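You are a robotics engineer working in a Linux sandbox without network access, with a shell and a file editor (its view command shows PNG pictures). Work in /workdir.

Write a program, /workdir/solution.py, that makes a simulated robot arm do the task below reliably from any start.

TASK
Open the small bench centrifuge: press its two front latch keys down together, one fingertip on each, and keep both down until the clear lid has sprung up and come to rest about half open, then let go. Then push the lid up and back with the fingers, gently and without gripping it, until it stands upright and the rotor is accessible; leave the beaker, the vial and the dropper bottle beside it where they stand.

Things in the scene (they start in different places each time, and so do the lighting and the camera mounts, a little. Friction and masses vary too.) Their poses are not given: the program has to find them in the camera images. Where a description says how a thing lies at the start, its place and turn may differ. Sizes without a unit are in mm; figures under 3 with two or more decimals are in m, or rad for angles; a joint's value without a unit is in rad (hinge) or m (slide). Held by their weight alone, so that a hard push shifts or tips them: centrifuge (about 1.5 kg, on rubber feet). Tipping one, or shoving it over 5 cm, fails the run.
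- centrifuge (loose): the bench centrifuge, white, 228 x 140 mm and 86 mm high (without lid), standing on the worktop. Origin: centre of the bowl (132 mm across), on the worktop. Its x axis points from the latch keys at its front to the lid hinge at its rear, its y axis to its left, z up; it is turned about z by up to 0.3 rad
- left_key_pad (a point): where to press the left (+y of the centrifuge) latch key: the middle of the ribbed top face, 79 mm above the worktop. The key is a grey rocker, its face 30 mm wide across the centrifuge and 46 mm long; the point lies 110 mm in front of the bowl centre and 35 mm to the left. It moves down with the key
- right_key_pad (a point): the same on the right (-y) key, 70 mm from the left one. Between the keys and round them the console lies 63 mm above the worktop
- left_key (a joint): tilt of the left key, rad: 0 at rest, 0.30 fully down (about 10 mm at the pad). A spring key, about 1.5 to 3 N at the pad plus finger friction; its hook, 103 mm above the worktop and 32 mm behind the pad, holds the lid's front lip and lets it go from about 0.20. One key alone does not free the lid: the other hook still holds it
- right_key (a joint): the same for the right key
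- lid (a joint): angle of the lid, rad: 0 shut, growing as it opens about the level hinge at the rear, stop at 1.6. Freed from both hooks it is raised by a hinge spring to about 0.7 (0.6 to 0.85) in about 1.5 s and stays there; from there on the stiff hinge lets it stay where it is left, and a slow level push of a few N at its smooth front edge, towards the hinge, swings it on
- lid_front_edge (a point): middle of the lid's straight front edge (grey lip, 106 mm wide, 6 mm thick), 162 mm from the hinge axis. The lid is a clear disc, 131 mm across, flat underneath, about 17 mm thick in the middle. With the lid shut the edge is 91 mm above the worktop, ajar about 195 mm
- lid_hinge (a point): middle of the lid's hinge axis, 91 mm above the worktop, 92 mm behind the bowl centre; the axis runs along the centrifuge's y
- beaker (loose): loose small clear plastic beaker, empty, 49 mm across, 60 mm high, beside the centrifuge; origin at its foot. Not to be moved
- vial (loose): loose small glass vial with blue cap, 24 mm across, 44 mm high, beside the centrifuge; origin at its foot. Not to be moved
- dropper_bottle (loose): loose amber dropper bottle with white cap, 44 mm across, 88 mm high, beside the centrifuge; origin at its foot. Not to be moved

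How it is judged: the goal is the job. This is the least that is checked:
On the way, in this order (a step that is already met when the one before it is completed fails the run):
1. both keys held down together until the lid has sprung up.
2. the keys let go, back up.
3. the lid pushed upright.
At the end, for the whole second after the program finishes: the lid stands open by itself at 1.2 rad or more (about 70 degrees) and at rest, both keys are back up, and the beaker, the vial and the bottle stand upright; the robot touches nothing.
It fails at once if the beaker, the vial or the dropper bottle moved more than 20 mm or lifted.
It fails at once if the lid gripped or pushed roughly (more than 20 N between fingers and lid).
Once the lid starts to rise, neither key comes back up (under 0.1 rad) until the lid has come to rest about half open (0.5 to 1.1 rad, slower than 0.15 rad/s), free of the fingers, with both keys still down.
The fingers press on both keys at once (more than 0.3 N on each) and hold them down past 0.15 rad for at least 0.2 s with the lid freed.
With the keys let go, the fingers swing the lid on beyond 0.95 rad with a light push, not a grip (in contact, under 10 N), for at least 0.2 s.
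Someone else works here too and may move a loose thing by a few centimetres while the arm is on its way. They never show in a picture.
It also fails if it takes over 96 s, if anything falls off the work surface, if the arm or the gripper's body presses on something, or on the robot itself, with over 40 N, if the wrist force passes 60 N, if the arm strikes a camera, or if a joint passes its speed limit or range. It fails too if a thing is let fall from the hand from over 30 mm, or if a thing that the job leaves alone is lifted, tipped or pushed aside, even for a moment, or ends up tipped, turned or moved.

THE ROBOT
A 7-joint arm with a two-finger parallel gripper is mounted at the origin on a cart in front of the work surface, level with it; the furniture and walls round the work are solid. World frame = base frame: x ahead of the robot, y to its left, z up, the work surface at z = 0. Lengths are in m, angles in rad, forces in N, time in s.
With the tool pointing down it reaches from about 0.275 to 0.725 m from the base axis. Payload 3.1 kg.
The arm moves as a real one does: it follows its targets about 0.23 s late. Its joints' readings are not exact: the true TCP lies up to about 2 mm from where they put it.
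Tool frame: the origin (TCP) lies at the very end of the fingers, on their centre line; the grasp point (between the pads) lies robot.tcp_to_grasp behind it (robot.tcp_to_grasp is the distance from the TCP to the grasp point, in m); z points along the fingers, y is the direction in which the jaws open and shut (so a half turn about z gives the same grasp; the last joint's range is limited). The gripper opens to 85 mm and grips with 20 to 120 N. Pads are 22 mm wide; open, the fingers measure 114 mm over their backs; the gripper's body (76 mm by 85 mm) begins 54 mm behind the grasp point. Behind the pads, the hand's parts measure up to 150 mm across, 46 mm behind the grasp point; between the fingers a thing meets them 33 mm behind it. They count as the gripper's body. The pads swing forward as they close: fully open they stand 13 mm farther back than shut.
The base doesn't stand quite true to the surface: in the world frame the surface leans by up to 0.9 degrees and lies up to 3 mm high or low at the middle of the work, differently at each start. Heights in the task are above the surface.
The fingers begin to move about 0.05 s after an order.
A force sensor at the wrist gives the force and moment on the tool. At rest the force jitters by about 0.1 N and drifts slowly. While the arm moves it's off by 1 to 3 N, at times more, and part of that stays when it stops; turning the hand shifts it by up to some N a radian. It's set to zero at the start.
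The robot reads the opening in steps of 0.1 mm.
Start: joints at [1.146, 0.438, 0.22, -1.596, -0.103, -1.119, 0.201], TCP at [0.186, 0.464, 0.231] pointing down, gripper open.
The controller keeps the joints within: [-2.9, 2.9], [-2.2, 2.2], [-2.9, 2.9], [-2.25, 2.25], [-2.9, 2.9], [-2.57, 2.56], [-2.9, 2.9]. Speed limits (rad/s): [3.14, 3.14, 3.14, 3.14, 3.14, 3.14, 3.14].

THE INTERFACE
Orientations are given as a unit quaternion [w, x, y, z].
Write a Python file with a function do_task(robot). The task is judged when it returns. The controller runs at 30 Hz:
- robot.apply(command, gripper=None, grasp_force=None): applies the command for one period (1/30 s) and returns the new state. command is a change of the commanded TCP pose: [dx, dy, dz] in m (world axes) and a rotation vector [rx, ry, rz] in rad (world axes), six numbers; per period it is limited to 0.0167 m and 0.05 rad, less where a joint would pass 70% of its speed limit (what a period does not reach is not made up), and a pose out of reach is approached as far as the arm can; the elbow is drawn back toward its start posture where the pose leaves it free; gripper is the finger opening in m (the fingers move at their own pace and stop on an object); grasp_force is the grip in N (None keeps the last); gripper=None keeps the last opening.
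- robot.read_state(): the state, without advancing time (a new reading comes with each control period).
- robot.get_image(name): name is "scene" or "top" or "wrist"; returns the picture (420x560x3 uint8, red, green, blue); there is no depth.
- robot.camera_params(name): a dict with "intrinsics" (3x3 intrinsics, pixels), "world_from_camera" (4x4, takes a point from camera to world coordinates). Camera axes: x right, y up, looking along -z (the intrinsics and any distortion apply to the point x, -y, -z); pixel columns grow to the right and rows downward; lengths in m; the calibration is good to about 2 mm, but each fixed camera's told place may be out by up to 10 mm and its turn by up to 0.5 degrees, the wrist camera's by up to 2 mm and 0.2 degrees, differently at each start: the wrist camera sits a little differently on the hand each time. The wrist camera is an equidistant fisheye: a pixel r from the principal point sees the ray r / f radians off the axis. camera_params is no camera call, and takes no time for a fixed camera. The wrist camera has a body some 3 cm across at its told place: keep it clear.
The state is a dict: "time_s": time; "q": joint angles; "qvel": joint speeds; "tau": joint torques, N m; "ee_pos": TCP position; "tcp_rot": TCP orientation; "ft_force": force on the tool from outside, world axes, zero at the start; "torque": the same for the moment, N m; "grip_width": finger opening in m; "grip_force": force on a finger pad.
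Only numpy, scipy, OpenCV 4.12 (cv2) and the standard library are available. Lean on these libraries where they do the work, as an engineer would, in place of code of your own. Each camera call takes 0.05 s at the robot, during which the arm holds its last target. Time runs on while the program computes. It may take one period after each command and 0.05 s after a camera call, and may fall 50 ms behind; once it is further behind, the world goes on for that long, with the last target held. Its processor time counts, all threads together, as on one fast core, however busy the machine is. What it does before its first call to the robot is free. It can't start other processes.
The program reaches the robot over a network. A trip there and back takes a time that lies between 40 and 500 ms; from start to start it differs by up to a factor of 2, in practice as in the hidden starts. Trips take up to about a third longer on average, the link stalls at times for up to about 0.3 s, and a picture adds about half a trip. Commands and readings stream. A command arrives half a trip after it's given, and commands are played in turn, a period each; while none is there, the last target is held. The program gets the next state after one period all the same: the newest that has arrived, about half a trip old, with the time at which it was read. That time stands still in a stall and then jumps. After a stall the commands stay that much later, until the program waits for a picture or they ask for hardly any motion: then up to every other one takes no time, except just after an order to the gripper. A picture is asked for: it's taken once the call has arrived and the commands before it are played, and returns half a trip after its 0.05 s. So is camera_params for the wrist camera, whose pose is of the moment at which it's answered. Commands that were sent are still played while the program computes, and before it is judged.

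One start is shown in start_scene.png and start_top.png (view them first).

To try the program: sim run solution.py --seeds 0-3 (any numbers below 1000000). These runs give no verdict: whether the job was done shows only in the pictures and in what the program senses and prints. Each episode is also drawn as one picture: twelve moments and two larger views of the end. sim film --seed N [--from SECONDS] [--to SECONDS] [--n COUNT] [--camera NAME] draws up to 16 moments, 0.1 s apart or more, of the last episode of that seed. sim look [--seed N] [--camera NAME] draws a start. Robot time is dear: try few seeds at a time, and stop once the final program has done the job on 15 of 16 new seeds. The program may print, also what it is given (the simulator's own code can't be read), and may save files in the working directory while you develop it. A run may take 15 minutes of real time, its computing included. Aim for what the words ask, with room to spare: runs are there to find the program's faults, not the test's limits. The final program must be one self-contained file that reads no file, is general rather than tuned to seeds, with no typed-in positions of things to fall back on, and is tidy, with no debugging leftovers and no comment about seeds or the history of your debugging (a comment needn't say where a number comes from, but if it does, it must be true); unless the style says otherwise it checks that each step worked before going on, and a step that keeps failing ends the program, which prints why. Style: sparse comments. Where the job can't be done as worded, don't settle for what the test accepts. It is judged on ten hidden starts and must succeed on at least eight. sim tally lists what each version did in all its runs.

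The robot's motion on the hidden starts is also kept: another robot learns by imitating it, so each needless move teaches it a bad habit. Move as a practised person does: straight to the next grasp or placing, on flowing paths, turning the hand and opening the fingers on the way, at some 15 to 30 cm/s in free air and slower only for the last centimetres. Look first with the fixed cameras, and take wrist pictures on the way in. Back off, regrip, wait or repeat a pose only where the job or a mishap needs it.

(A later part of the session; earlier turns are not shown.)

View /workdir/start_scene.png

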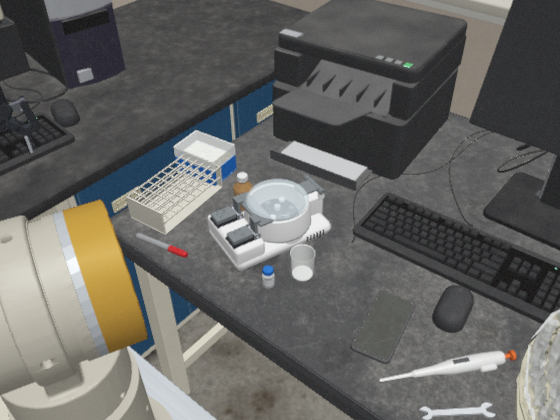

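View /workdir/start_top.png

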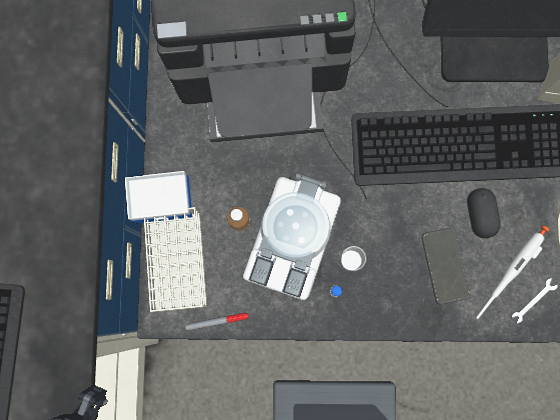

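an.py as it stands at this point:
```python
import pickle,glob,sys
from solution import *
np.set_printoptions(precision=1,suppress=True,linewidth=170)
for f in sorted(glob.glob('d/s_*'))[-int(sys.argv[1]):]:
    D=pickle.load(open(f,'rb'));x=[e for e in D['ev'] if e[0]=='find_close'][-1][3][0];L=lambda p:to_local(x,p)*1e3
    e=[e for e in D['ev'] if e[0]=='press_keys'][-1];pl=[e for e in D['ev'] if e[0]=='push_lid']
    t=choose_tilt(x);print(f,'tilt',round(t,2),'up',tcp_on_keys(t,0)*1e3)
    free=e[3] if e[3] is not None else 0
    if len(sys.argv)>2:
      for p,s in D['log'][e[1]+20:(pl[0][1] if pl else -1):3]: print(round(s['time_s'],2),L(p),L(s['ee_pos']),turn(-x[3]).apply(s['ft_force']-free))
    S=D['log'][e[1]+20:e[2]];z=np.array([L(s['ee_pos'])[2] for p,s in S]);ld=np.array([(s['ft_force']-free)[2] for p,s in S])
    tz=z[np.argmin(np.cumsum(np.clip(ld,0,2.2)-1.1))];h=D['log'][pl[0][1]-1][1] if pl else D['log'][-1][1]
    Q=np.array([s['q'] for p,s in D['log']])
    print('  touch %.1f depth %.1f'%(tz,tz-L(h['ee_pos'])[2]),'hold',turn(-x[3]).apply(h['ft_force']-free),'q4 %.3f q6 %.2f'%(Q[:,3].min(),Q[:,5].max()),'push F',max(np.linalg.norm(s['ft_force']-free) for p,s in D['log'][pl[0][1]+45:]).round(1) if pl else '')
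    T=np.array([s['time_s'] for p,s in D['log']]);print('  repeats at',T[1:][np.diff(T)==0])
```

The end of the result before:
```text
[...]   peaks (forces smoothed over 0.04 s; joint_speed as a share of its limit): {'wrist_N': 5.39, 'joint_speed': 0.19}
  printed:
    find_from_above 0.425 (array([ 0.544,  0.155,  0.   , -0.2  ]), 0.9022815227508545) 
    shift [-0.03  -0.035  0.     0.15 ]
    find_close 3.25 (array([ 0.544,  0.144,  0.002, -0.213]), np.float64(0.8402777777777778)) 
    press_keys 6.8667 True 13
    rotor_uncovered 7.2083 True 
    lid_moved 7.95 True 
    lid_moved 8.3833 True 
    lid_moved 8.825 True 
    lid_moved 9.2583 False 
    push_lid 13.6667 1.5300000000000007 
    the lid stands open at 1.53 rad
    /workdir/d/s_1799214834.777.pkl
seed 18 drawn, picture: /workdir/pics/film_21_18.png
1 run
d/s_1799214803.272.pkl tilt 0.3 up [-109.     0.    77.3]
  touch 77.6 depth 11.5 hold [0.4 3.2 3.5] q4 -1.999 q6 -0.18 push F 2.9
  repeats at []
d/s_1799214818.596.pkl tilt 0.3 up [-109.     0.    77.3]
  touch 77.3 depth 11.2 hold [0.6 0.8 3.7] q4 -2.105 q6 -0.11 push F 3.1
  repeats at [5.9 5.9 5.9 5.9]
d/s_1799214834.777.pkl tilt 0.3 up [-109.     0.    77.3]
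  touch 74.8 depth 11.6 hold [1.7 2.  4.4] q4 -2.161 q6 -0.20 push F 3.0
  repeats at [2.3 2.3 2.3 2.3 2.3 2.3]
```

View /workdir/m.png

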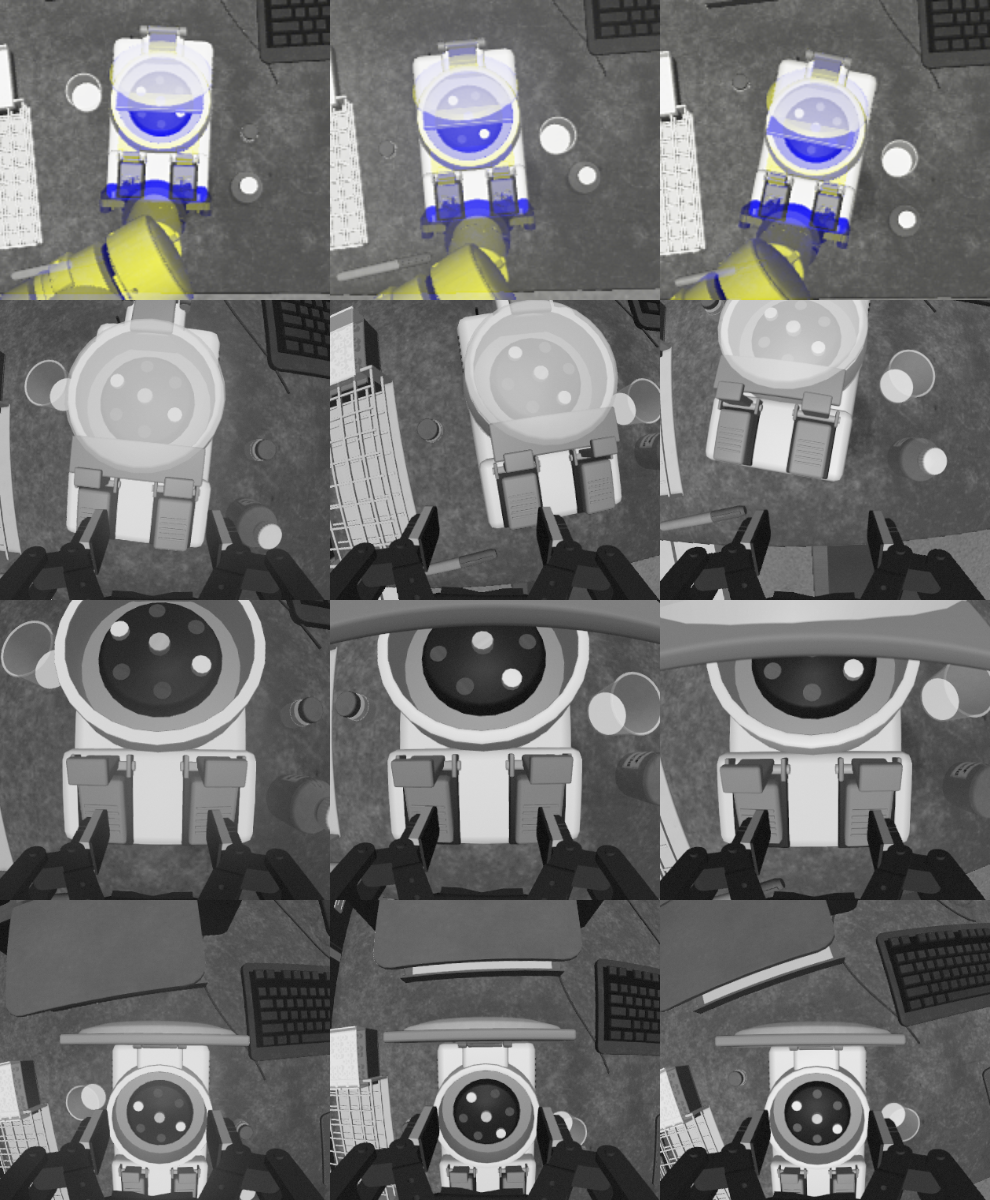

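```bash
cd /workdir; (cat solution.py tail.py; echo "choose_tilt=lambda p:.14") > dev.py; sim run dev.py --seeds 19; python3 an.py 1
(cat solution.py tail.py; cat <<'E'
KEY_DOWN=.14
_pl=push_lid;_k=[0]
def push_lid(*a):
    global UPRIGHT
    UPRIGHT=1.55 if _k[0] else 1.2;_k[0]+=1
    return _pl(*a)
E
) > dev.py; sim run dev.py --seeds 20; python3 an.py 1
```

```text
seed 19: ran (15.93 s, 0.06 s of it while the program computed)
  peaks (forces smoothed over 0.04 s; joint_speed as a share of its limit): {'wrist_N': 6.25, 'joint_speed': 0.15}
  printed:
    find_from_above 0.5 (array([ 0.539,  0.115,  0.   , -0.1  ]), 0.9220983982086182) 
    find_close 3.5 (array([ 0.535,  0.103, -0.003, -0.127]), np.float64(0.9027777777777778)) 
    press_keys 6.4583 True 14
    rotor_uncovered 6.85 False 
    rotor_uncovered 7.9333 True 
    lid_moved 8.7583 True 
    lid_moved 9.25 True 
    lid_moved 9.7333 False 
    push_lid 14.1333 1.5100000000000007 
    the lid stands open at 1.51 rad
    /workdir/d/s_1799214872.568.pkl
seed 19 drawn, picture: /workdir/pics/film_22_19.png
1 run
d/s_1799214872.568.pkl tilt 0.3 up [-109.     0.    77.3]
  touch 77.2 depth 9.4 hold [-2.2  1.7  5.3] q4 -2.015 q6 -0.37 push F 2.4
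  repeats at [2.4 2.4 2.4 2.4]
seed 20: ran (26.55 s, 0.06 s of it while the program computed)
  peaks (forces smoothed over 0.04 s; joint_speed as a share of its limit): {'wrist_N': 5.54, 'joint_speed': 0.19}
  printed:
    find_from_above 0.6833 (array([0.527, 0.1  , 0.   , 0.05 ]), 0.8687715530395508) 
    find_close 3.7083 (array([ 0.532,  0.108, -0.001,  0.035]), np.float64(0.9166666666666666)) 
    press_keys 6.5 True 17
    rotor_uncovered 7.0667 False 
    rotor_uncovered 8.3 False 
    rotor_uncovered 10.525 False 
    rotor_uncovered 12.6917 False 
    rotor_uncovered 14.875 True 
    lid_moved 15.9917 True 
    lid_moved 16.6167 True 
    lid_moved 17.1833 False 
    push_lid 20.85 1.1800000000000002 
    push_lid 24.5667 1.5200000000000005 
    the lid stands open at 1.52 rad
    /workdir/d/s_1799214895.835.pkl
seed 20 drawn, picture: /workdir/pics/film_23_20.png
1 run
d/s_1799214895.835.pkl tilt 0.3 up [-109.     0.    77.3]
  touch 77.5 depth 8.7 hold [-3.8 -1.3  3.1] q4 -2.187 q6 -0.08 push F 3.6
  repeats at [ 2.1  2.1  2.1  8.8 22.2]
```

View /workdir/pics/film_22_19.png

```bash
cd /workdir; cat solution.py; awk 'length>120' solution.py
```

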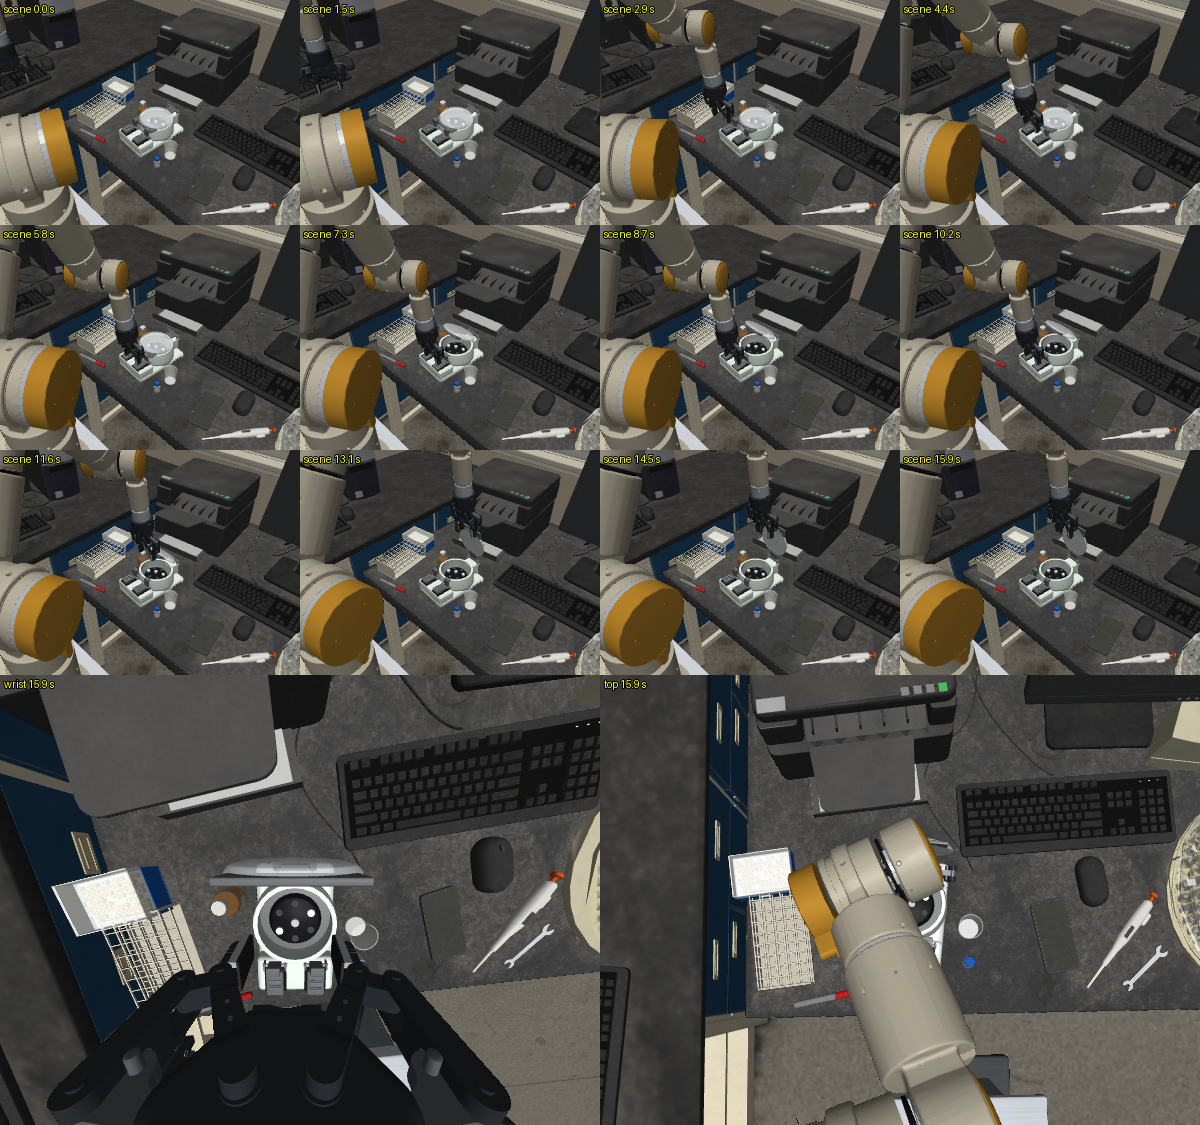

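```text
"""Open the bench centrifuge: press both latch keys, let the lid spring up, push it upright."""
import cv2
import numpy as np
from scipy.interpolate import CubicSpline
from scipy.ndimage import map_coordinates
from scipy.optimize import least_squares
from scipy.spatial.transform import Rotation as Rot

RATE = 30
MM = 1e-3

# Centrifuge frame: x from the keys to the hinge, y left, z up. A pose is (x, y, z, yaw).
KEY_PAD = np.array([-110, 0, 79]) * MM
KEY_PIVOT = np.array([-77.5, 0, 65]) * MM
KEY_DOWN = 0.255  # past the hooks' release at 0.20, short of the hard stop at 0.30
LOOK_POINT = np.array([-125, 0, 130]) * MM
HINGE = np.array([92, 0, 91]) * MM
LID_LENGTH = 162 * MM
LID_HALF_THICKNESS = 3 * MM
UPRIGHT = 1.55

# Flat faces seen from above, bottom to top, mirrored in y: x0, x1, y0, y1, z (mm), shade.
FACES = [(-69, 94, 0, 68, 35, 1.0), (-132, -69, 0, 68, 58, 1.0), (-130, -78, 16, 54, 63, 0.25),
         (-129, -84, 20, 50, 79, 0.65), (-81, -74, 17, 53, 72, 0.65), (60, 97, 0, 18, 94, 0.6),
         (-70, -40, 0, 53, 94, 0.6), (-78, -64, 24, 46, 103, 0.65)]
# Edges, mirrored in y: normal axis, place, from, to, z (mm), sign of the brightness step.
EDGES = [(1, 16.3, -126, -88, 63.5, -1), (1, 68.4, -120, -82, 56, -1), (1, 51, -120, -90, 77, 1),
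         (1, 53.2, -66, -46, 93, -1), (0, -132, 1, 14, 58, 1), (0, -84.4, 24, 46, 79, -1)]

FINGER_GAP = 62 * MM
PAD_HALF_WIDTH = 11 * MM
TIP_SETBACK = 5.2 * MM  # fingertips behind the TCP at FINGER_GAP
TOUCH_FORCE = 1.1
KEY_STOP_FORCE = 12.0
LID_FORCE_LIMIT = 8.0


class Failure(Exception):
    pass


def turn(yaw):
    return Rot.from_euler("z", yaw)


def to_world(pose, points):
    return np.asarray(points) @ turn(pose[3]).as_matrix().T + pose[:3]


def to_local(pose, point):
    return turn(-pose[3]).apply(point - pose[:3])


def lid_point(angle, radius=LID_LENGTH, above=0.0, y=0.0):
    """Point of the lid, radius from the hinge and above its middle plane, in the centrifuge frame."""
    c, s = np.cos(angle), np.sin(angle)
    return HINGE + np.stack(np.broadcast_arrays(above * s - radius * c, y, above * c + radius * s), -1)


# ---------------------------------------------------------------- vision

class View:
    def __init__(self, image, intrinsics, world_from_camera, fisheye=False):
        self.grey = cv2.cvtColor(image, cv2.COLOR_RGB2GRAY).astype(np.float32)
        self.K, self.T, self.fisheye = np.asarray(intrinsics), np.asarray(world_from_camera), fisheye

    def project(self, points):
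        c = (points - self.T[:3, 3]) @ self.T[:3, :3] * [1, -1, -1]
        r = np.hypot(c[..., :1], c[..., 1:2]) + 1e-12
        scale = np.arctan2(r, c[..., 2:]) / r if self.fisheye else 1 / c[..., 2:]
        return c[..., :2] * scale * np.diag(self.K)[:2] + self.K[:2, 2]

    def sample(self, points):
        uv = self.project(points)
        return map_coordinates(self.grey, [uv[..., 1], uv[..., 0]], order=1, mode="nearest")


def plan_template(eye, rear, res, level):
    """The centrifuge as seen from eye (own frame), cast on the plane z = level. Pixel (0, 0) is returned too."""
    corner = np.array([-0.145, -0.082])
    fine = res / 4
    canvas = np.full((4 * int((rear - corner[0]) / res), 4 * int(-2 * corner[1] / res)), 0.3, np.float32)

    def paint(xy, z, shade):
        cast = eye[:2] + (np.asarray(xy) * MM - eye[:2]) * (eye[2] - level) / (eye[2] - z * MM)
        cv2.fillConvexPoly(canvas, np.round((cast - corner) / fine + 1.5).astype(np.int32)[:, ::-1].copy(), shade)

    for x0, x1, y0, y1, z, shade in FACES:
        for s in (1, -1):
            paint([(x0, s * y0), (x1, s * y0), (x1, s * y1), (x0, s * y1)], z, shade)
    a = np.linspace(0, 2 * np.pi, 40)
    paint(65 * np.c_[np.cos(a), np.sin(a)], 95, 0.88)
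    return cv2.resize(canvas, None, fx=0.25, fy=0.25, interpolation=cv2.INTER_AREA), corner


def search(view, guess, reach, yaws, res, rear):
    """Best template match within reach of the guess: (pose, correlation)."""
    level = 0.068
    eye = to_local(guess, view.T[:3, 3])
    template, corner = plan_template(eye, rear, res, level)
    n = int(reach / res)
    xs, ys = (corner[i] + res * np.arange(-n, template.shape[i] + n) for i in (0, 1))
    grid = np.stack(np.broadcast_arrays(xs[:, None], ys[None], level), -1)
    best = guess, -1
    for yaw in yaws:
        frame = np.r_[guess[:3], yaw]
        uv = view.project(to_world(frame, grid)).astype(np.float32)
        plan = cv2.remap(view.grey, uv, None, cv2.INTER_LINEAR, borderMode=cv2.BORDER_REPLICATE)
        _, score, _, (j, i) = cv2.minMaxLoc(cv2.matchTemplate(plan, template, cv2.TM_CCOEFF_NORMED))
        if score > best[1]:
            best = np.r_[to_world(frame, [(i - n) * res, (j - n) * res, 0]), yaw], score
    return best


def edge_model():
    points, normals = [], []
    for axis, place, lo, hi, z, sign in EDGES:
        p, n = np.zeros((12, 3)), np.zeros((12, 3))
        p[:, axis], p[:, 1 - axis], p[:, 2] = place, np.linspace(lo, hi, 12), z
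        n[:, axis] = sign
        points += [p, p * [1, -1, 1]]
        normals += [n, n * [1, -1, 1]]
    return np.vstack(points) * MM, np.vstack(normals) * MM


def refine(view, pose):
    """Fit the edge model to a close picture: (pose, share of the edge points that agree)."""
    points, normals = edge_model()
    for window in (5, 3, 2):
        steps = np.linspace(-window, window, 41)
        rays = to_world(pose, points[:, None] + steps[:, None] * normals[:, None])
        slope = np.gradient(cv2.GaussianBlur(view.sample(rays), (9, 1), 2), steps, axis=1)
        hits = view.project(rays[np.arange(len(points)), slope.argmax(1)])
        seen = slope.max(1) > 6
        across = view.project(to_world(pose, points + normals)) - view.project(to_world(pose, points))
        across /= (across ** 2).sum(1, keepdims=True)

        def misfit_mm(p):
            return ((hits - view.project(to_world(p, points))) * across).sum(1) * seen

        pose = least_squares(misfit_mm, pose, loss="cauchy", f_scale=0.6, x_scale=[1, 1, 1, 10], max_nfev=15).x
    return pose, np.mean(seen & (abs(misfit_mm(pose)) < 1))


def find_from_above(view):
    axis = -view.T[:3, 2]
    centre = view.T[:3, 3] - axis * view.T[2, 3] / axis[2]
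    return search(view, np.r_[centre, 0], 0.24, np.arange(-0.6, 0.61, 0.05), 4 * MM, 0.11)


def find_close(view, guess):
    pose, _ = search(view, guess, 0.07, guess[3] + np.arange(-0.3, 0.31, 0.05), 3 * MM, -0.02)
    pose, _ = search(view, pose, 0.012, pose[3] + np.arange(-0.06, 0.061, 0.02), 1.5 * MM, -0.02)
    return refine(view, pose)


def rotor_uncovered(view, pose):
    """The rotor looks pale through the lid and dark without it."""
    patch = np.mgrid[-8:9:4, -10:11:4, 0:1].reshape(3, -1).T
    rotor, console = (np.median(view.sample(to_world(pose, (patch + centre) * MM)))
                      for centre in ([-24, 0, 60], [-100, 0, 63]))
    return rotor < 0.6 * console


def lid_moved(before, after, pose):
    swing = lid_point(np.linspace(0.3, 1.1, 60)[:, None], y=np.linspace(-0.05, 0.05, 40))
    a, b = (cv2.GaussianBlur(v.sample(to_world(pose, swing)), (0, 0), 1) for v in (before, after))
    return np.mean(abs(a - b) > 18) > 0.01


def lid_angle(view, pose):
    """Angle of the raised lid, from its straight lip seen from above; None if there is no lip."""
    angles = np.arange(0.9, 1.7, 0.01)
    face, beside = (view.sample(to_world(pose, lid_point(angles[:, None], LID_LENGTH - 2 * MM, above * MM,
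                                                         np.linspace(-0.05, 0.05, 41))))
                    for above in (-1.5, -4.5))
    contrast = np.percentile(abs(face - beside), 25, axis=1)
    return angles[np.argmax(contrast > 0.5 * contrast.max())] if contrast.max() > 15 else None


# ---------------------------------------------------------------- arm

class Arm:
    """Keeps the commanded pose, since the robot takes only changes of it."""

    def __init__(self, robot):
        self.robot = robot
        self.top = robot.camera_params("top")
        self.wrist = robot.camera_params("wrist")
        self.anchor()
        self.hand_from_camera = np.linalg.inv(self.measured_pose()) @ self.wrist["world_from_camera"]
        self.lag_ticks = 15
        self.free_force = self.force()
        self.gripper_order = FINGER_GAP

    def anchor(self):
        """At rest, take the measured pose as the commanded one."""
        self.state = self.robot.read_state()
        self.pos = np.array(self.state["ee_pos"])
        self.rot = Rot.from_quat(self.state["tcp_rot"], scalar_first=True)

    def measured_pose(self):
        T = np.eye(4)
        T[:3, :3] = Rot.from_quat(self.state["tcp_rot"], scalar_first=True).as_matrix()
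        T[:3, 3] = self.state["ee_pos"]
        return T

    def force(self):
        return np.array(self.state["ft_force"])

    def load(self):
        return self.force() - self.free_force

    def look(self, camera):
        image = self.robot.get_image(camera)
        self.state = self.robot.read_state()
        if camera == "wrist":
            return View(image, self.wrist["intrinsics"], self.measured_pose() @ self.hand_from_camera, True)
        return View(image, self.top["intrinsics"], self.top["world_from_camera"])

    def step(self, pos, rot=None):
        rot = self.rot if rot is None else rot
        command = np.r_[pos - self.pos, (rot * self.rot.inv()).as_rotvec()]
        self.state = self.robot.apply(command, gripper=self.gripper_order)
        self.pos, self.rot, self.gripper_order = np.array(pos), rot, None

    def hold(self, seconds):
        for _ in range(round(seconds * RATE)):
            self.step(self.pos)

    def follow(self, points, speeds, rot=None, end_speed=0.0, accel=0.5, force_limit=np.inf, guard_from=0):
        """Spline through the points, at most speeds[i] on the way to points[i].

        Returns False if it stopped because the load, watched from tick guard_from on, passed force_limit.
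        """
        points = np.vstack([self.pos, points])
        knots = np.r_[0, np.cumsum(np.linalg.norm(np.diff(points, axis=0), axis=1) + 1e-6)]
        s = np.linspace(0, knots[-1], 300)
        cap = np.broadcast_to(speeds, len(points) - 1)[np.searchsorted(knots[1:-1], s)].astype(float)
        cap[0], cap[-1] = 0.0, end_speed
        v = np.sqrt((cap ** 2 + 2 * accel * abs(s[:, None] - s)).min(1))
        t = np.r_[0, np.cumsum(2 * np.diff(s) / (v[1:] + v[:-1]))]
        ticks = np.interp(np.arange(1, t[-1] * RATE + 1) / RATE, t, s)
        ticks = np.cumsum(np.convolve(np.diff(ticks, prepend=0), np.ones(3) / 3))
        path = CubicSpline(knots, points, bc_type="natural")(ticks)

        start_rot = self.rot
        swing = np.zeros(3) if rot is None else (rot * start_rot.inv()).as_rotvec()
        measured, loads = [], []
        for pos, share in zip(path, ticks / knots[-1]):
            self.step(pos, Rot.from_rotvec(share * swing) * start_rot)
            measured.append(self.state["ee_pos"])
            loads.append(np.linalg.norm(self.load()))
            if len(loads) > guard_from + 2 and min(loads[-3:]) > force_limit:
                return False
        if len(path) > 45:
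            gaps = [np.linalg.norm(measured[k:] - path[:-k], axis=1).mean() for k in range(6, 31)]
            self.lag_ticks = 6 + int(np.argmin(gaps))
        return True


# ---------------------------------------------------------------- task

def choose_tilt(pose):
    """Lean the hand back, which keeps its camera out of the lid's swing, as far as the elbow allows."""
    reach = np.hypot(*to_world(pose, KEY_PAD)[:2])
    return float(np.clip((reach - 0.32) / 0.36, 0.12, 0.30))


def hand_rotation(pose, tilt):
    return Rot.from_euler("ZYX", [pose[3], -tilt, np.pi])


def finger_point(tilt, side, back):
    """From the TCP to a point on the fingers' lid-side (+1) or robot-side (-1) flank, back from the tip."""
    across, along = np.array([np.cos(tilt), 0, np.sin(tilt)]), np.array([np.sin(tilt), 0, -np.cos(tilt)])
    return side * PAD_HALF_WIDTH * across - (TIP_SETBACK + back) * along


def tcp_on_keys(tilt, key_angle):
    """TCP, in the centrifuge frame, at which the fingertips hold the keys at key_angle without sliding."""
    corners = np.array([finger_point(tilt, side, 0) for side in (-1, 1)])
    rock = Rot.from_euler("y", -key_angle)
    touch = KEY_PAD + [corners[0, 0] + 1 * MM, 0, 0]
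    tcp = KEY_PIVOT + rock.apply(touch - KEY_PIVOT) - corners[0]
    normal = rock.apply([0, 0, 1])
    return tcp + [0, 0, max(0.0, (corners[0] - corners[1]) @ normal) / normal[2]]


def tcp_on_lid(tilt, angle):
    """TCP at which the fingers' flanks, or at last their tips, touch the lid's lip from below."""
    overlap = 17 * MM
    tip_ahead = overlap * max(0.0, -np.cos(angle + tilt))
    return lid_point(angle, above=-LID_HALF_THICKNESS - tip_ahead) - finger_point(tilt, 1, overlap)


def find_centrifuge(arm):
    for _ in range(3):
        pose, score = find_from_above(arm.look("top"))
        if score > 0.65:
            return pose
    raise Failure("the centrifuge is not to be seen in the top picture")


def approach_keys(arm, pose):
    """Go above the keys and measure the centrifuge's pose from there."""
    for _ in range(4):
        arm.follow([to_world(pose, LOOK_POINT)], 0.28, hand_rotation(pose, choose_tilt(pose)))
        arm.hold(0.27)
        seen, agreement = find_close(arm.look("wrist"), pose)
        arm.anchor()
        arm.free_force = arm.force()
        if agreement > 0.65 and abs(seen[2]) < 0.015:
            return seen
        pose = find_centrifuge(arm)
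    raise Failure("the keys are not to be made out in the wrist picture")


def press_keys(arm, pose, tilt):
    """Feel where the keys begin and press a set depth from there; the link is too slow to feel for their stop."""
    up = to_world(pose, tcp_on_keys(tilt, 0))
    stroke = to_world(pose, tcp_on_keys(tilt, KEY_DOWN)) - up
    depth, speed, creep, doubt = -stroke[2], 0.013, 0.0025, 4 * MM
    if not arm.follow([up + turn(pose[3]).apply([-0.003, 0, 0.024]), up + [0, 0, 0.007]], [0.14, 0.07],
                      hand_rotation(pose, tilt), end_speed=speed, accel=0.35, force_limit=KEY_STOP_FORCE):
        return False

    lag = arm.lag_ticks + 2
    sent = [arm.pos[2]] * lag
    heights, forces, settled = [], [], 0
    for _ in range(6 * RATE):
        z = arm.state["ee_pos"][2]
        heights.append(z)
        forces.append(arm.force())
        if z > up[2] + doubt:
            arm.free_force = np.median(forces[-8:], axis=0)
        load = (forces - arm.free_force)[:, 2]
        if load[-1] > KEY_STOP_FORCE:
            arm.step(np.r_[arm.pos[:2], sent[2 - lag]])
            return z < up[2] - doubt
        # The touch is the change point from no load to the keys' spring load.
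        touch = heights[np.argmin(np.cumsum(np.clip(load, 0, 2 * TOUCH_FORCE) - TOUCH_FORCE))]
        goal = np.clip(touch, up[2] - doubt, up[2] + doubt) - depth
        not_yet_seen = sent[-lag] - sent[-1]
        to_go = z - not_yet_seen - goal
        settled = settled + 1 if to_go < 0.4 * MM else 0
        if settled > lag:
            break
        next_z = arm.pos[2] - np.clip(0.3 * to_go, 0, (speed if arm.pos[2] > goal + 1 * MM else creep) / RATE)
        read_at = arm.state["time_s"]
        arm.step(np.r_[up[:2] + stroke[:2] * np.clip((up[2] - next_z) / depth, 0, 1), next_z])
        sent.append(next_z)
        while arm.state["time_s"] == read_at:  # the link stalls
            arm.step(arm.pos)
    return np.median(load[-5:]) > TOUCH_FORCE


def await_lid(arm, pose):
    """Keep the keys down until the lid is up and at rest, pressing a little deeper if it stays shut."""
    for wait, deeper in [(0, False), (0.7, False)] + [(1.4, True)] * 4:
        if deeper and arm.load()[2] < KEY_STOP_FORCE:
            arm.follow([arm.pos - [0, 0, 0.8 * MM]], 0.005)
        arm.hold(wait)
        if rotor_uncovered(arm.look("wrist"), pose):
            break
    else:
        return False
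    before = arm.look("top")
    for _ in range(10):
        arm.hold(0.1)
        after = arm.look("top")
        if not lid_moved(before, after, pose):
            return True
        before = after
    raise Failure("the lid does not come to rest")


def unlatch(arm, pose):
    for _ in range(3):
        pose = approach_keys(arm, pose)
        tilt = choose_tilt(pose)
        if press_keys(arm, pose, tilt) and await_lid(arm, pose):
            return pose, tilt
        print("the lid stayed shut; looking again")
        arm.follow([arm.pos + [0, 0, 0.025]], 0.1)
    raise Failure("the keys do not free the lid")


def push_lid(arm, pose, tilt, way, speeds, start):
    """Go by way on to the lip's arc, which meets the lid wherever it rests; then draw back and measure it."""
    arc = [tcp_on_lid(tilt, a) for a in np.linspace(start, UPRIGHT, 12)]
    gentle = arm.follow(to_world(pose, way + arc), speeds + [0.075] * (len(arc) - 1), accel=0.3,
                        force_limit=LID_FORCE_LIMIT, guard_from=arm.lag_ticks + 18)
    arm.hold(0.1)
    arm.follow([arm.pos + turn(pose[3]).apply([-0.04, 0, 0])], 0.15)
    if not gentle:
        raise Failure("the fingers met more than a light resistance on the way to upright")
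    arm.hold(0.27)
    return lid_angle(arm.look("wrist"), pose)


def open_centrifuge(arm):
    pose, tilt = unlatch(arm, find_centrifuge(arm))
    off_keys = to_local(pose, arm.pos) + [0.002, 0, 0.016]
    over_hooks = np.array([-92, 0, 112]) * MM
    way, speeds, start = [off_keys, over_hooks], [0.08, 0.16, 0.16], 0.5
    for _ in range(3):
        angle = push_lid(arm, pose, tilt, way, speeds, start)
        if angle is not None and angle > 1.4:
            print(f"the lid stands open at {angle:.2f} rad")
            return
        start = 0.5 if angle is None else angle - 0.15
        way, speeds = [tcp_on_lid(tilt, start) + [-0.035, 0, 0.03]], [0.15, 0.1]
    raise Failure("the lid does not stay upright")


def do_task(robot):
    try:
        open_centrifuge(Arm(robot))
    except Failure as reason:
        print("stopped:", reason)
```

```bash
cd /workdir; python3 - <<'E'
s=open('solution.py').read()
def R(a,b):
    global s
    assert s.count(a)==1,a
    s=s.replace(a,b)
R('''    """Feel where the keys begin and press a set depth from there; the link is too slow to feel for their stop."""''',
'''    """Feel where the keys begin and press a set depth from there; the link is too slow to feel for their stop.

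    Returns False if something blocked the fingers above the keys.
    """''')
R('''        next_z = arm.pos[2] - np.clip(0.3 * to_go, 0, (speed if arm.pos[2] > goal + 1 * MM else creep) / RATE)
''','''        stop_is_far = touch > up[2] - doubt and arm.pos[2] > goal + 1 * MM
        next_z = arm.pos[2] - np.clip(0.3 * to_go, 0, (speed if stop_is_far else creep) / RATE)
''')
R("    return np.median(load[-5:]) > TOUCH_FORCE\n","    return True\n")
R('''        if deeper and arm.load()[2] < KEY_STOP_FORCE:
''','''        if deeper and arm.load()[2] < TOUCH_FORCE:
            return False
        if deeper and arm.load()[2] < KEY_STOP_FORCE:
''')
R('''        raise Failure("the fingers met more than a light resistance on the way to upright")
''','''        print("the fingers met more than a light resistance")
        return None
''')
R('raise Failure("the lid does not stay upright")','raise Failure("the lid could not be brought upright")')
R("rotor < 0.6 * console","rotor < 0.63 * console")
R('''def rotor_uncovered(view, pose):
    """The rotor looks pale through the lid and dark without it."""''','''def lid_risen(view, pose):
    """The front of the rotor looks pale through the lid's disc and dark once the disc has swung off it."""''')
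R("if rotor_uncovered(","if lid_risen(")
R('''"""The centrifuge as seen from eye (own frame), cast on the plane z = level. Pixel (0, 0) is returned too."""''','''"""The centrifuge up to x = rear as seen from eye, cast on the plane z = level: (picture, its corner)."""''')
R('''"""Go by way on to the lip's arc, which meets the lid wherever it rests; then draw back and measure it."""''','''"""Follow way, then the lip's arc, which meets the lid wherever it rests; draw back and measure the lid."""''')
open('solution.py','w').write(s)
E
python3 - <<'E'
import pickle,glob
from solution import *
for f in sorted(glob.glob('/workdir/d/s_*')):
    D=pickle.load(open(f,'rb'));x=[e for e in D['ev'] if e[0]=='find_close'][-1][3][0];r=[]
    for c,t,g,K,T in D['pics']:
        if c=='wrist':
            v=View(np.dstack([g]*3),K,T,True);patch=np.mgrid[-8:9:4,-10:11:4,0:1].reshape(3,-1).T
            a,b=(np.median(v.sample(to_world(x,(patch+c)*MM))) for c in([-24,0,60],[-100,0,63]));r.append(round(float(a/b),2))
    print(r)
E
sim run solution.py --seeds 100-107
```

```text
[0.85, 0.34]
[0.87, 0.34]
[0.84, 0.3, 0.19]
[0.85, 0.34, 0.3]
[0.85, 0.3, 0.16]
[0.8, 0.28, 0.19]
[0.83, 0.35, 0.25]
[0.88, 0.58, 0.17]
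[0.86, 0.39, 0.36]
[0.9, 0.91, 0.44, 0.31]
[0.85, 0.64, 0.3, 0.3]
[0.85, 0.27, 0.17]
[0.89, 0.28, 0.2]
[0.87, 0.87, 0.51, 0.18]
[0.87, 0.8, 0.8, 0.81, 0.8, 0.27, 0.28, 0.26]
seed 100: ran (14.17 s, 0.06 s of it while the program computed)
  peaks (forces smoothed over 0.04 s; joint_speed as a share of its limit): {'wrist_N': 7.18, 'joint_speed': 0.26}
  printed:
    the lid stands open at 1.52 rad
seed 101: ran (15.83 s, 0.07 s of it while the program computed)
  peaks (forces smoothed over 0.04 s; joint_speed as a share of its limit): {'wrist_N': 7.65, 'joint_speed': 0.18}
  printed:
    the lid stands open at 1.53 rad
seed 102: ran (15.79 s, 0.06 s of it while the program computed)
  peaks (forces smoothed over 0.04 s; joint_speed as a share of its limit): {'wrist_N': 11.76, 'joint_speed': 0.17}
  printed:
    the lid stands open at 1.54 rad
seed 103: ran (15.42 s, 0.06 s of it while the program computed)
  peaks (forces smoothed over 0.04 s; joint_speed as a share of its limit): {'wrist_N': 6.28, 'joint_speed': 0.19}
  printed:
    the lid stands open at 1.52 rad
seed 104: ran (15.27 s, 0.06 s of it while the program computed)
  peaks (forces smoothed over 0.04 s; joint_speed as a share of its limit): {'wrist_N': 6.53, 'joint_speed': 0.19}
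  printed:
    the lid stands open at 1.53 rad
seed 105: ran (15.27 s, 0.06 s of it while the program computed)
  peaks (forces smoothed over 0.04 s; joint_speed as a share of its limit): {'wrist_N': 6.97, 'joint_speed': 0.19}
  printed:
    the lid stands open at 1.54 rad
seed 106: ran (15.84 s, 0.06 s of it while the program computed)
  peaks (forces smoothed over 0.04 s; joint_speed as a share of its limit): {'wrist_N': 9.95, 'joint_speed': 0.18}
  printed:
    the lid stands open at 1.54 rad
seed 107: ran (15.56 s, 0.06 s of it while the program computed)
  peaks (forces smoothed over 0.04 s; joint_speed as a share of its limit): {'wrist_N': 6.52, 'joint_speed': 0.18}
  printed:
    the lid stands open at 1.53 rad
seed 100 drawn, picture: /workdir/pics/film_31_100.png
seed 101 drawn, picture: /workdir/pics/film_31_101.png
seed 102 drawn, picture: /workdir/pics/film_31_102.png
seed 103 drawn, picture: /workdir/pics/film_31_103.png
seed 104 drawn, picture: /workdir/pics/film_31_104.png
seed 105 drawn, picture: /workdir/pics/film_31_105.png
seed 106 drawn, picture: /workdir/pics/film_31_106.png
seed 107 drawn, picture: /workdir/pics/film_31_107.png
8 run
```

```bash
cd /workdir; sim run solution.py --seeds 108-115 | grep -v drawn; sim tally | tail -8; python3 -c "
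import cv2,glob,numpy as np
o=[]
for s in range(100,116):
    i=cv2.imread(glob.glob(f'pics/film_*_{s}.png')[0])
    c=lambda r,k:cv2.resize(i[r*225+70:r*225+190,k*300+90:k*300+210],(160,160))
    o.append(np.vstack([np.hstack([c(0,0),c(1,2),c(2,3)]),cv2.resize(i[820:1030,130:470],(480,260))]))
cv2.imwrite('m.png',np.vstack([np.hstack(o[k:k+4]) for k in range(0,16,4)]))"
```

View /workdir/m.png

```text
seed 108: ran (15.45 s, 0.06 s of it while the program computed)
  peaks (forces smoothed over 0.04 s; joint_speed as a share of its limit): {'wrist_N': 6.76, 'joint_speed': 0.17}
  printed:
    the lid stands open at 1.52 rad
seed 109: ran (15.21 s, 0.06 s of it while the program computed)
  peaks (forces smoothed over 0.04 s; joint_speed as a share of its limit): {'wrist_N': 9.0, 'joint_speed': 0.18}
  printed:
    the lid stands open at 1.55 rad
seed 110: ran (16.09 s, 0.06 s of it while the program computed)
  peaks (forces smoothed over 0.04 s; joint_speed as a share of its limit): {'wrist_N': 6.46, 'joint_speed': 0.19}
  printed:
    the lid stands open at 1.52 rad
seed 111: ran (16.91 s, 0.06 s of it while the program computed)
  peaks (forces smoothed over 0.04 s; joint_speed as a share of its limit): {'wrist_N': 6.7, 'joint_speed': 0.2}
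  printed:
    the lid stands open at 1.52 rad
seed 112: ran (16.29 s, 0.06 s of it while the program computed)
  peaks (forces smoothed over 0.04 s; joint_speed as a share of its limit): {'wrist_N': 6.83, 'joint_speed': 0.26}
  printed:
    the lid stands open at 1.52 rad
seed 113: ran (15.87 s, 0.06 s of it while the program computed)
  peaks (forces smoothed over 0.04 s; joint_speed as a share of its limit): {'wrist_N': 6.84, 'joint_speed': 0.19}
  printed:
    the lid stands open at 1.55 rad
seed 114: ran (14.89 s, 0.06 s of it while the program computed)
  peaks (forces smoothed over 0.04 s; joint_speed as a share of its limit): {'wrist_N': 6.11, 'joint_speed': 0.19}
  printed:
    the lid stands open at 1.52 rad
seed 115: ran (15.33 s, 0.06 s of it while the program computed)
  peaks (forces smoothed over 0.04 s; joint_speed as a share of its limit): {'wrist_N': 4.55, 'joint_speed': 0.19}
  printed:
    the lid stands open at 1.54 rad
8 run
version 4, dev.py: 4 runs, on seeds 6-9; peak wrist force 12 N, highest fall 0 mm, largest shift of a thing to be left alone 0 mm
version 5, dev.py: 6 runs, on seeds 10-15; peak wrist force 7 N, highest fall 0 mm, largest shift of a thing to be left alone 0 mm
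version 6, dev.py: 1 runs, on seeds 16; peak wrist force 4 N, highest fall 0 mm, largest shift of a thing to be left alone 0 mm
version 7, dev.py: 1 runs, on seeds 17; peak wrist force 6 N, highest fall 0 mm, largest shift of a thing to be left alone 0 mm
version 8, dev.py: 1 runs, on seeds 18; peak wrist force 5 N, highest fall 0 mm, largest shift of a thing to be left alone 0 mm
version 9, dev.py: 1 runs, on seeds 19; peak wrist force 6 N, highest fall 0 mm, largest shift of a thing to be left alone 0 mm
version 10, dev.py: 1 runs, on seeds 20; peak wrist force 6 N, highest fall 0 mm, largest shift of a thing to be left alone 0 mm
version 11, solution.py as it stands: 16 runs, on seeds 100-115; peak wrist force 12 N, highest fall 0 mm, largest shift of a thing to be left alone 0 mm
```

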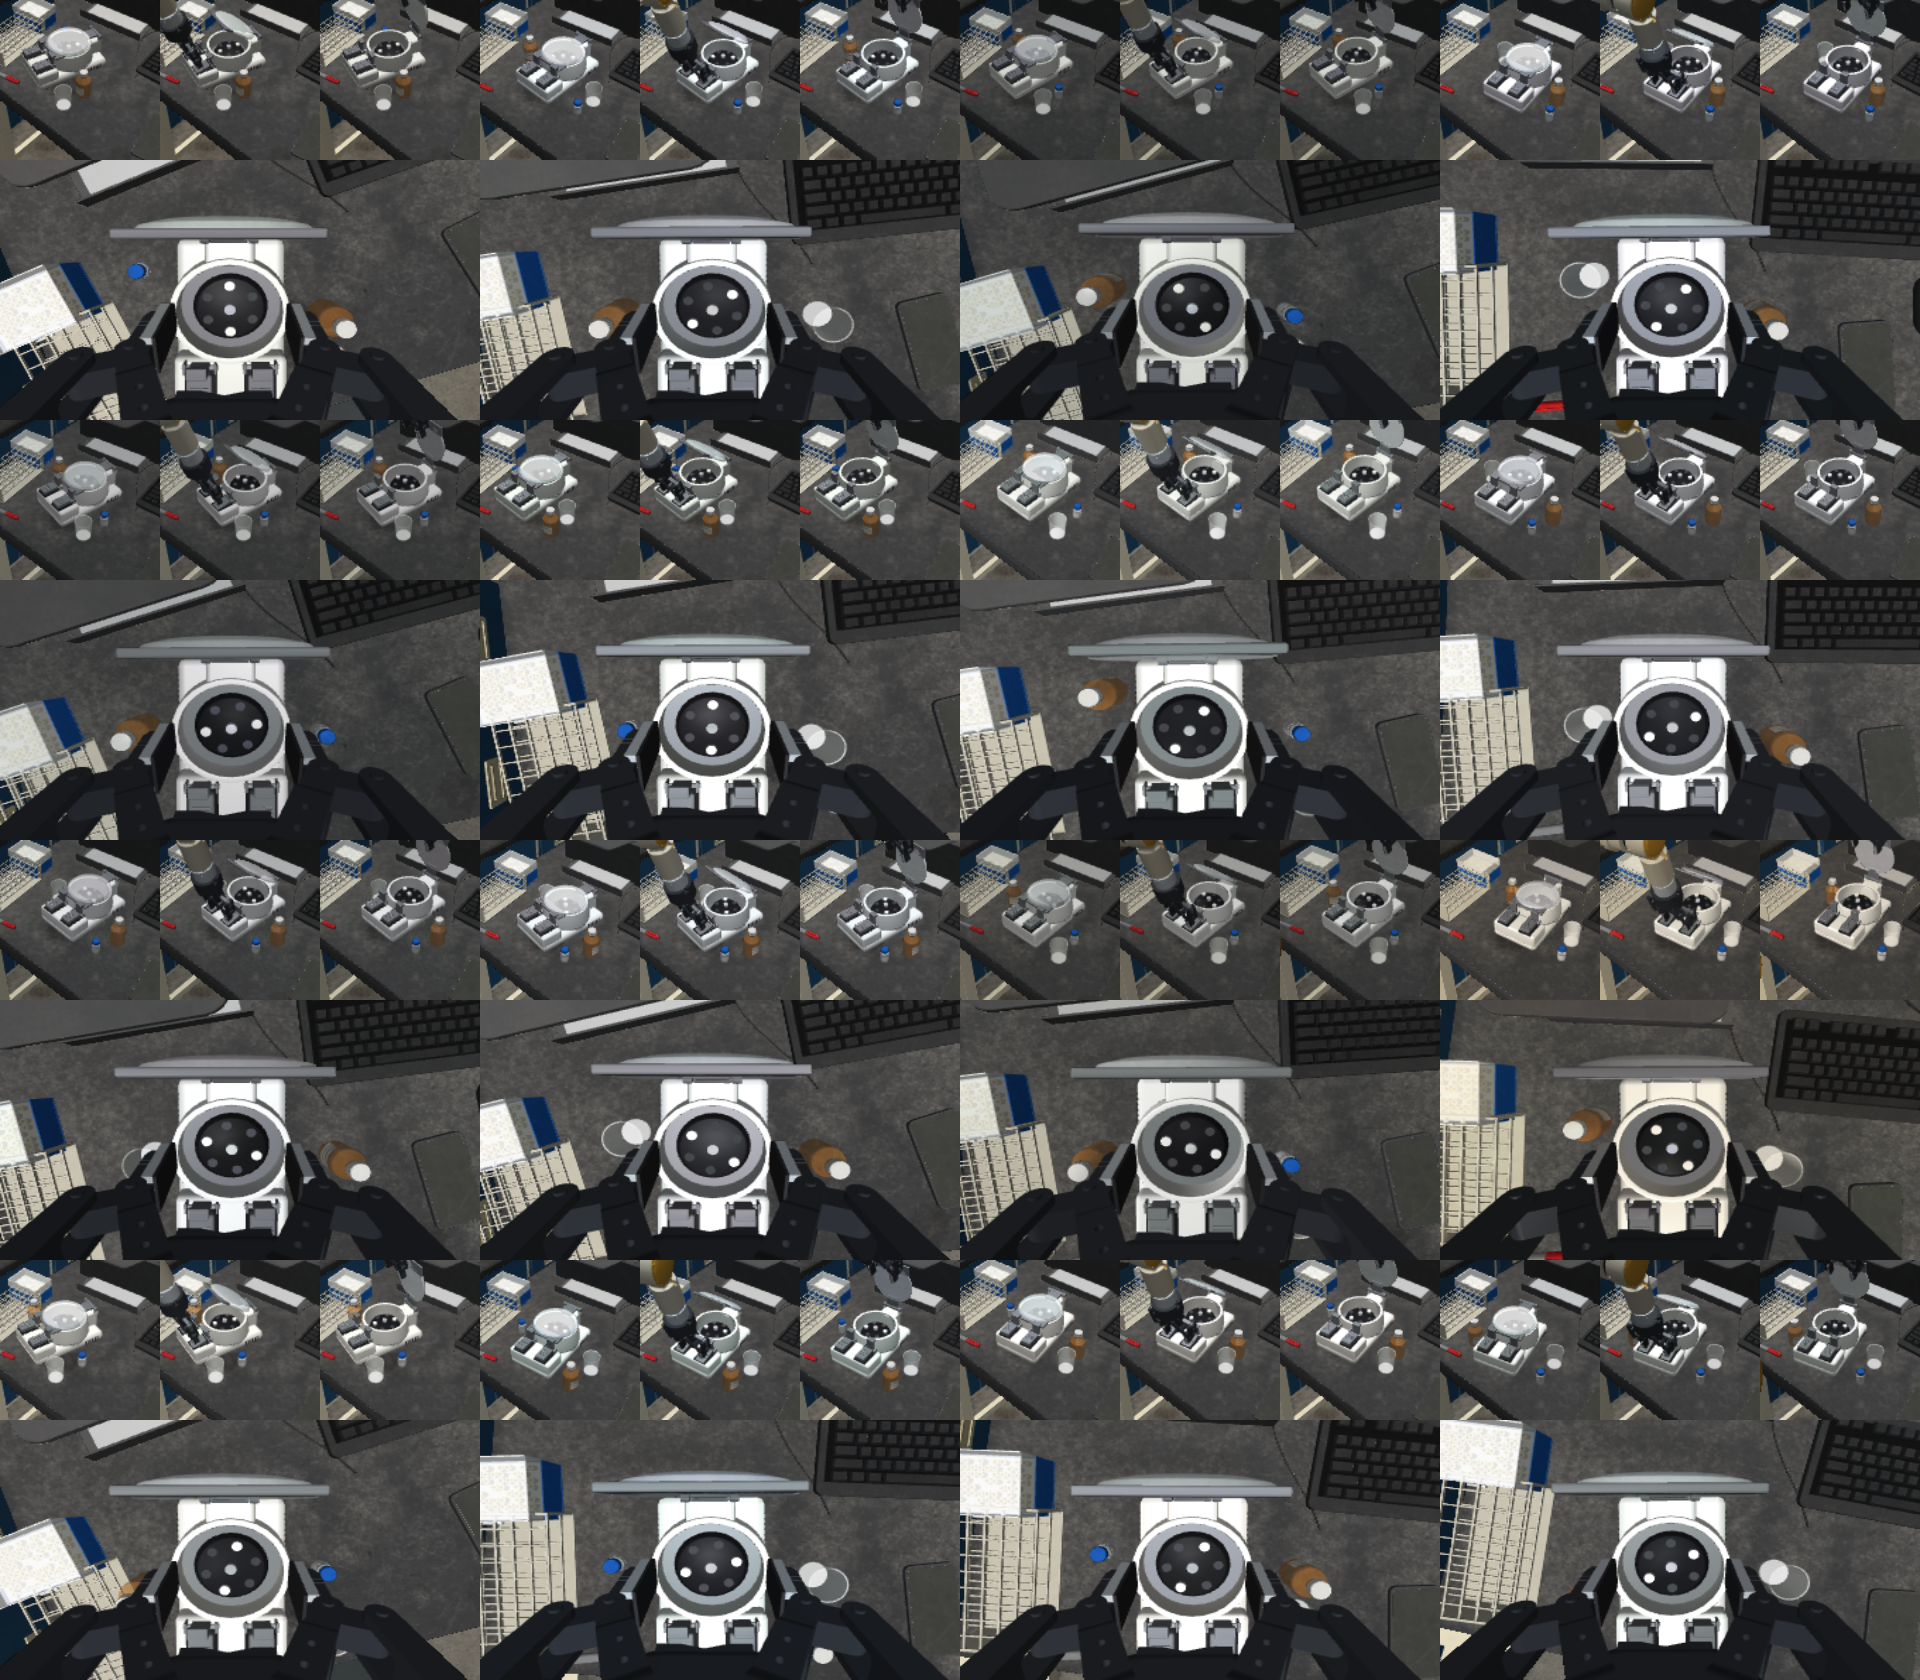

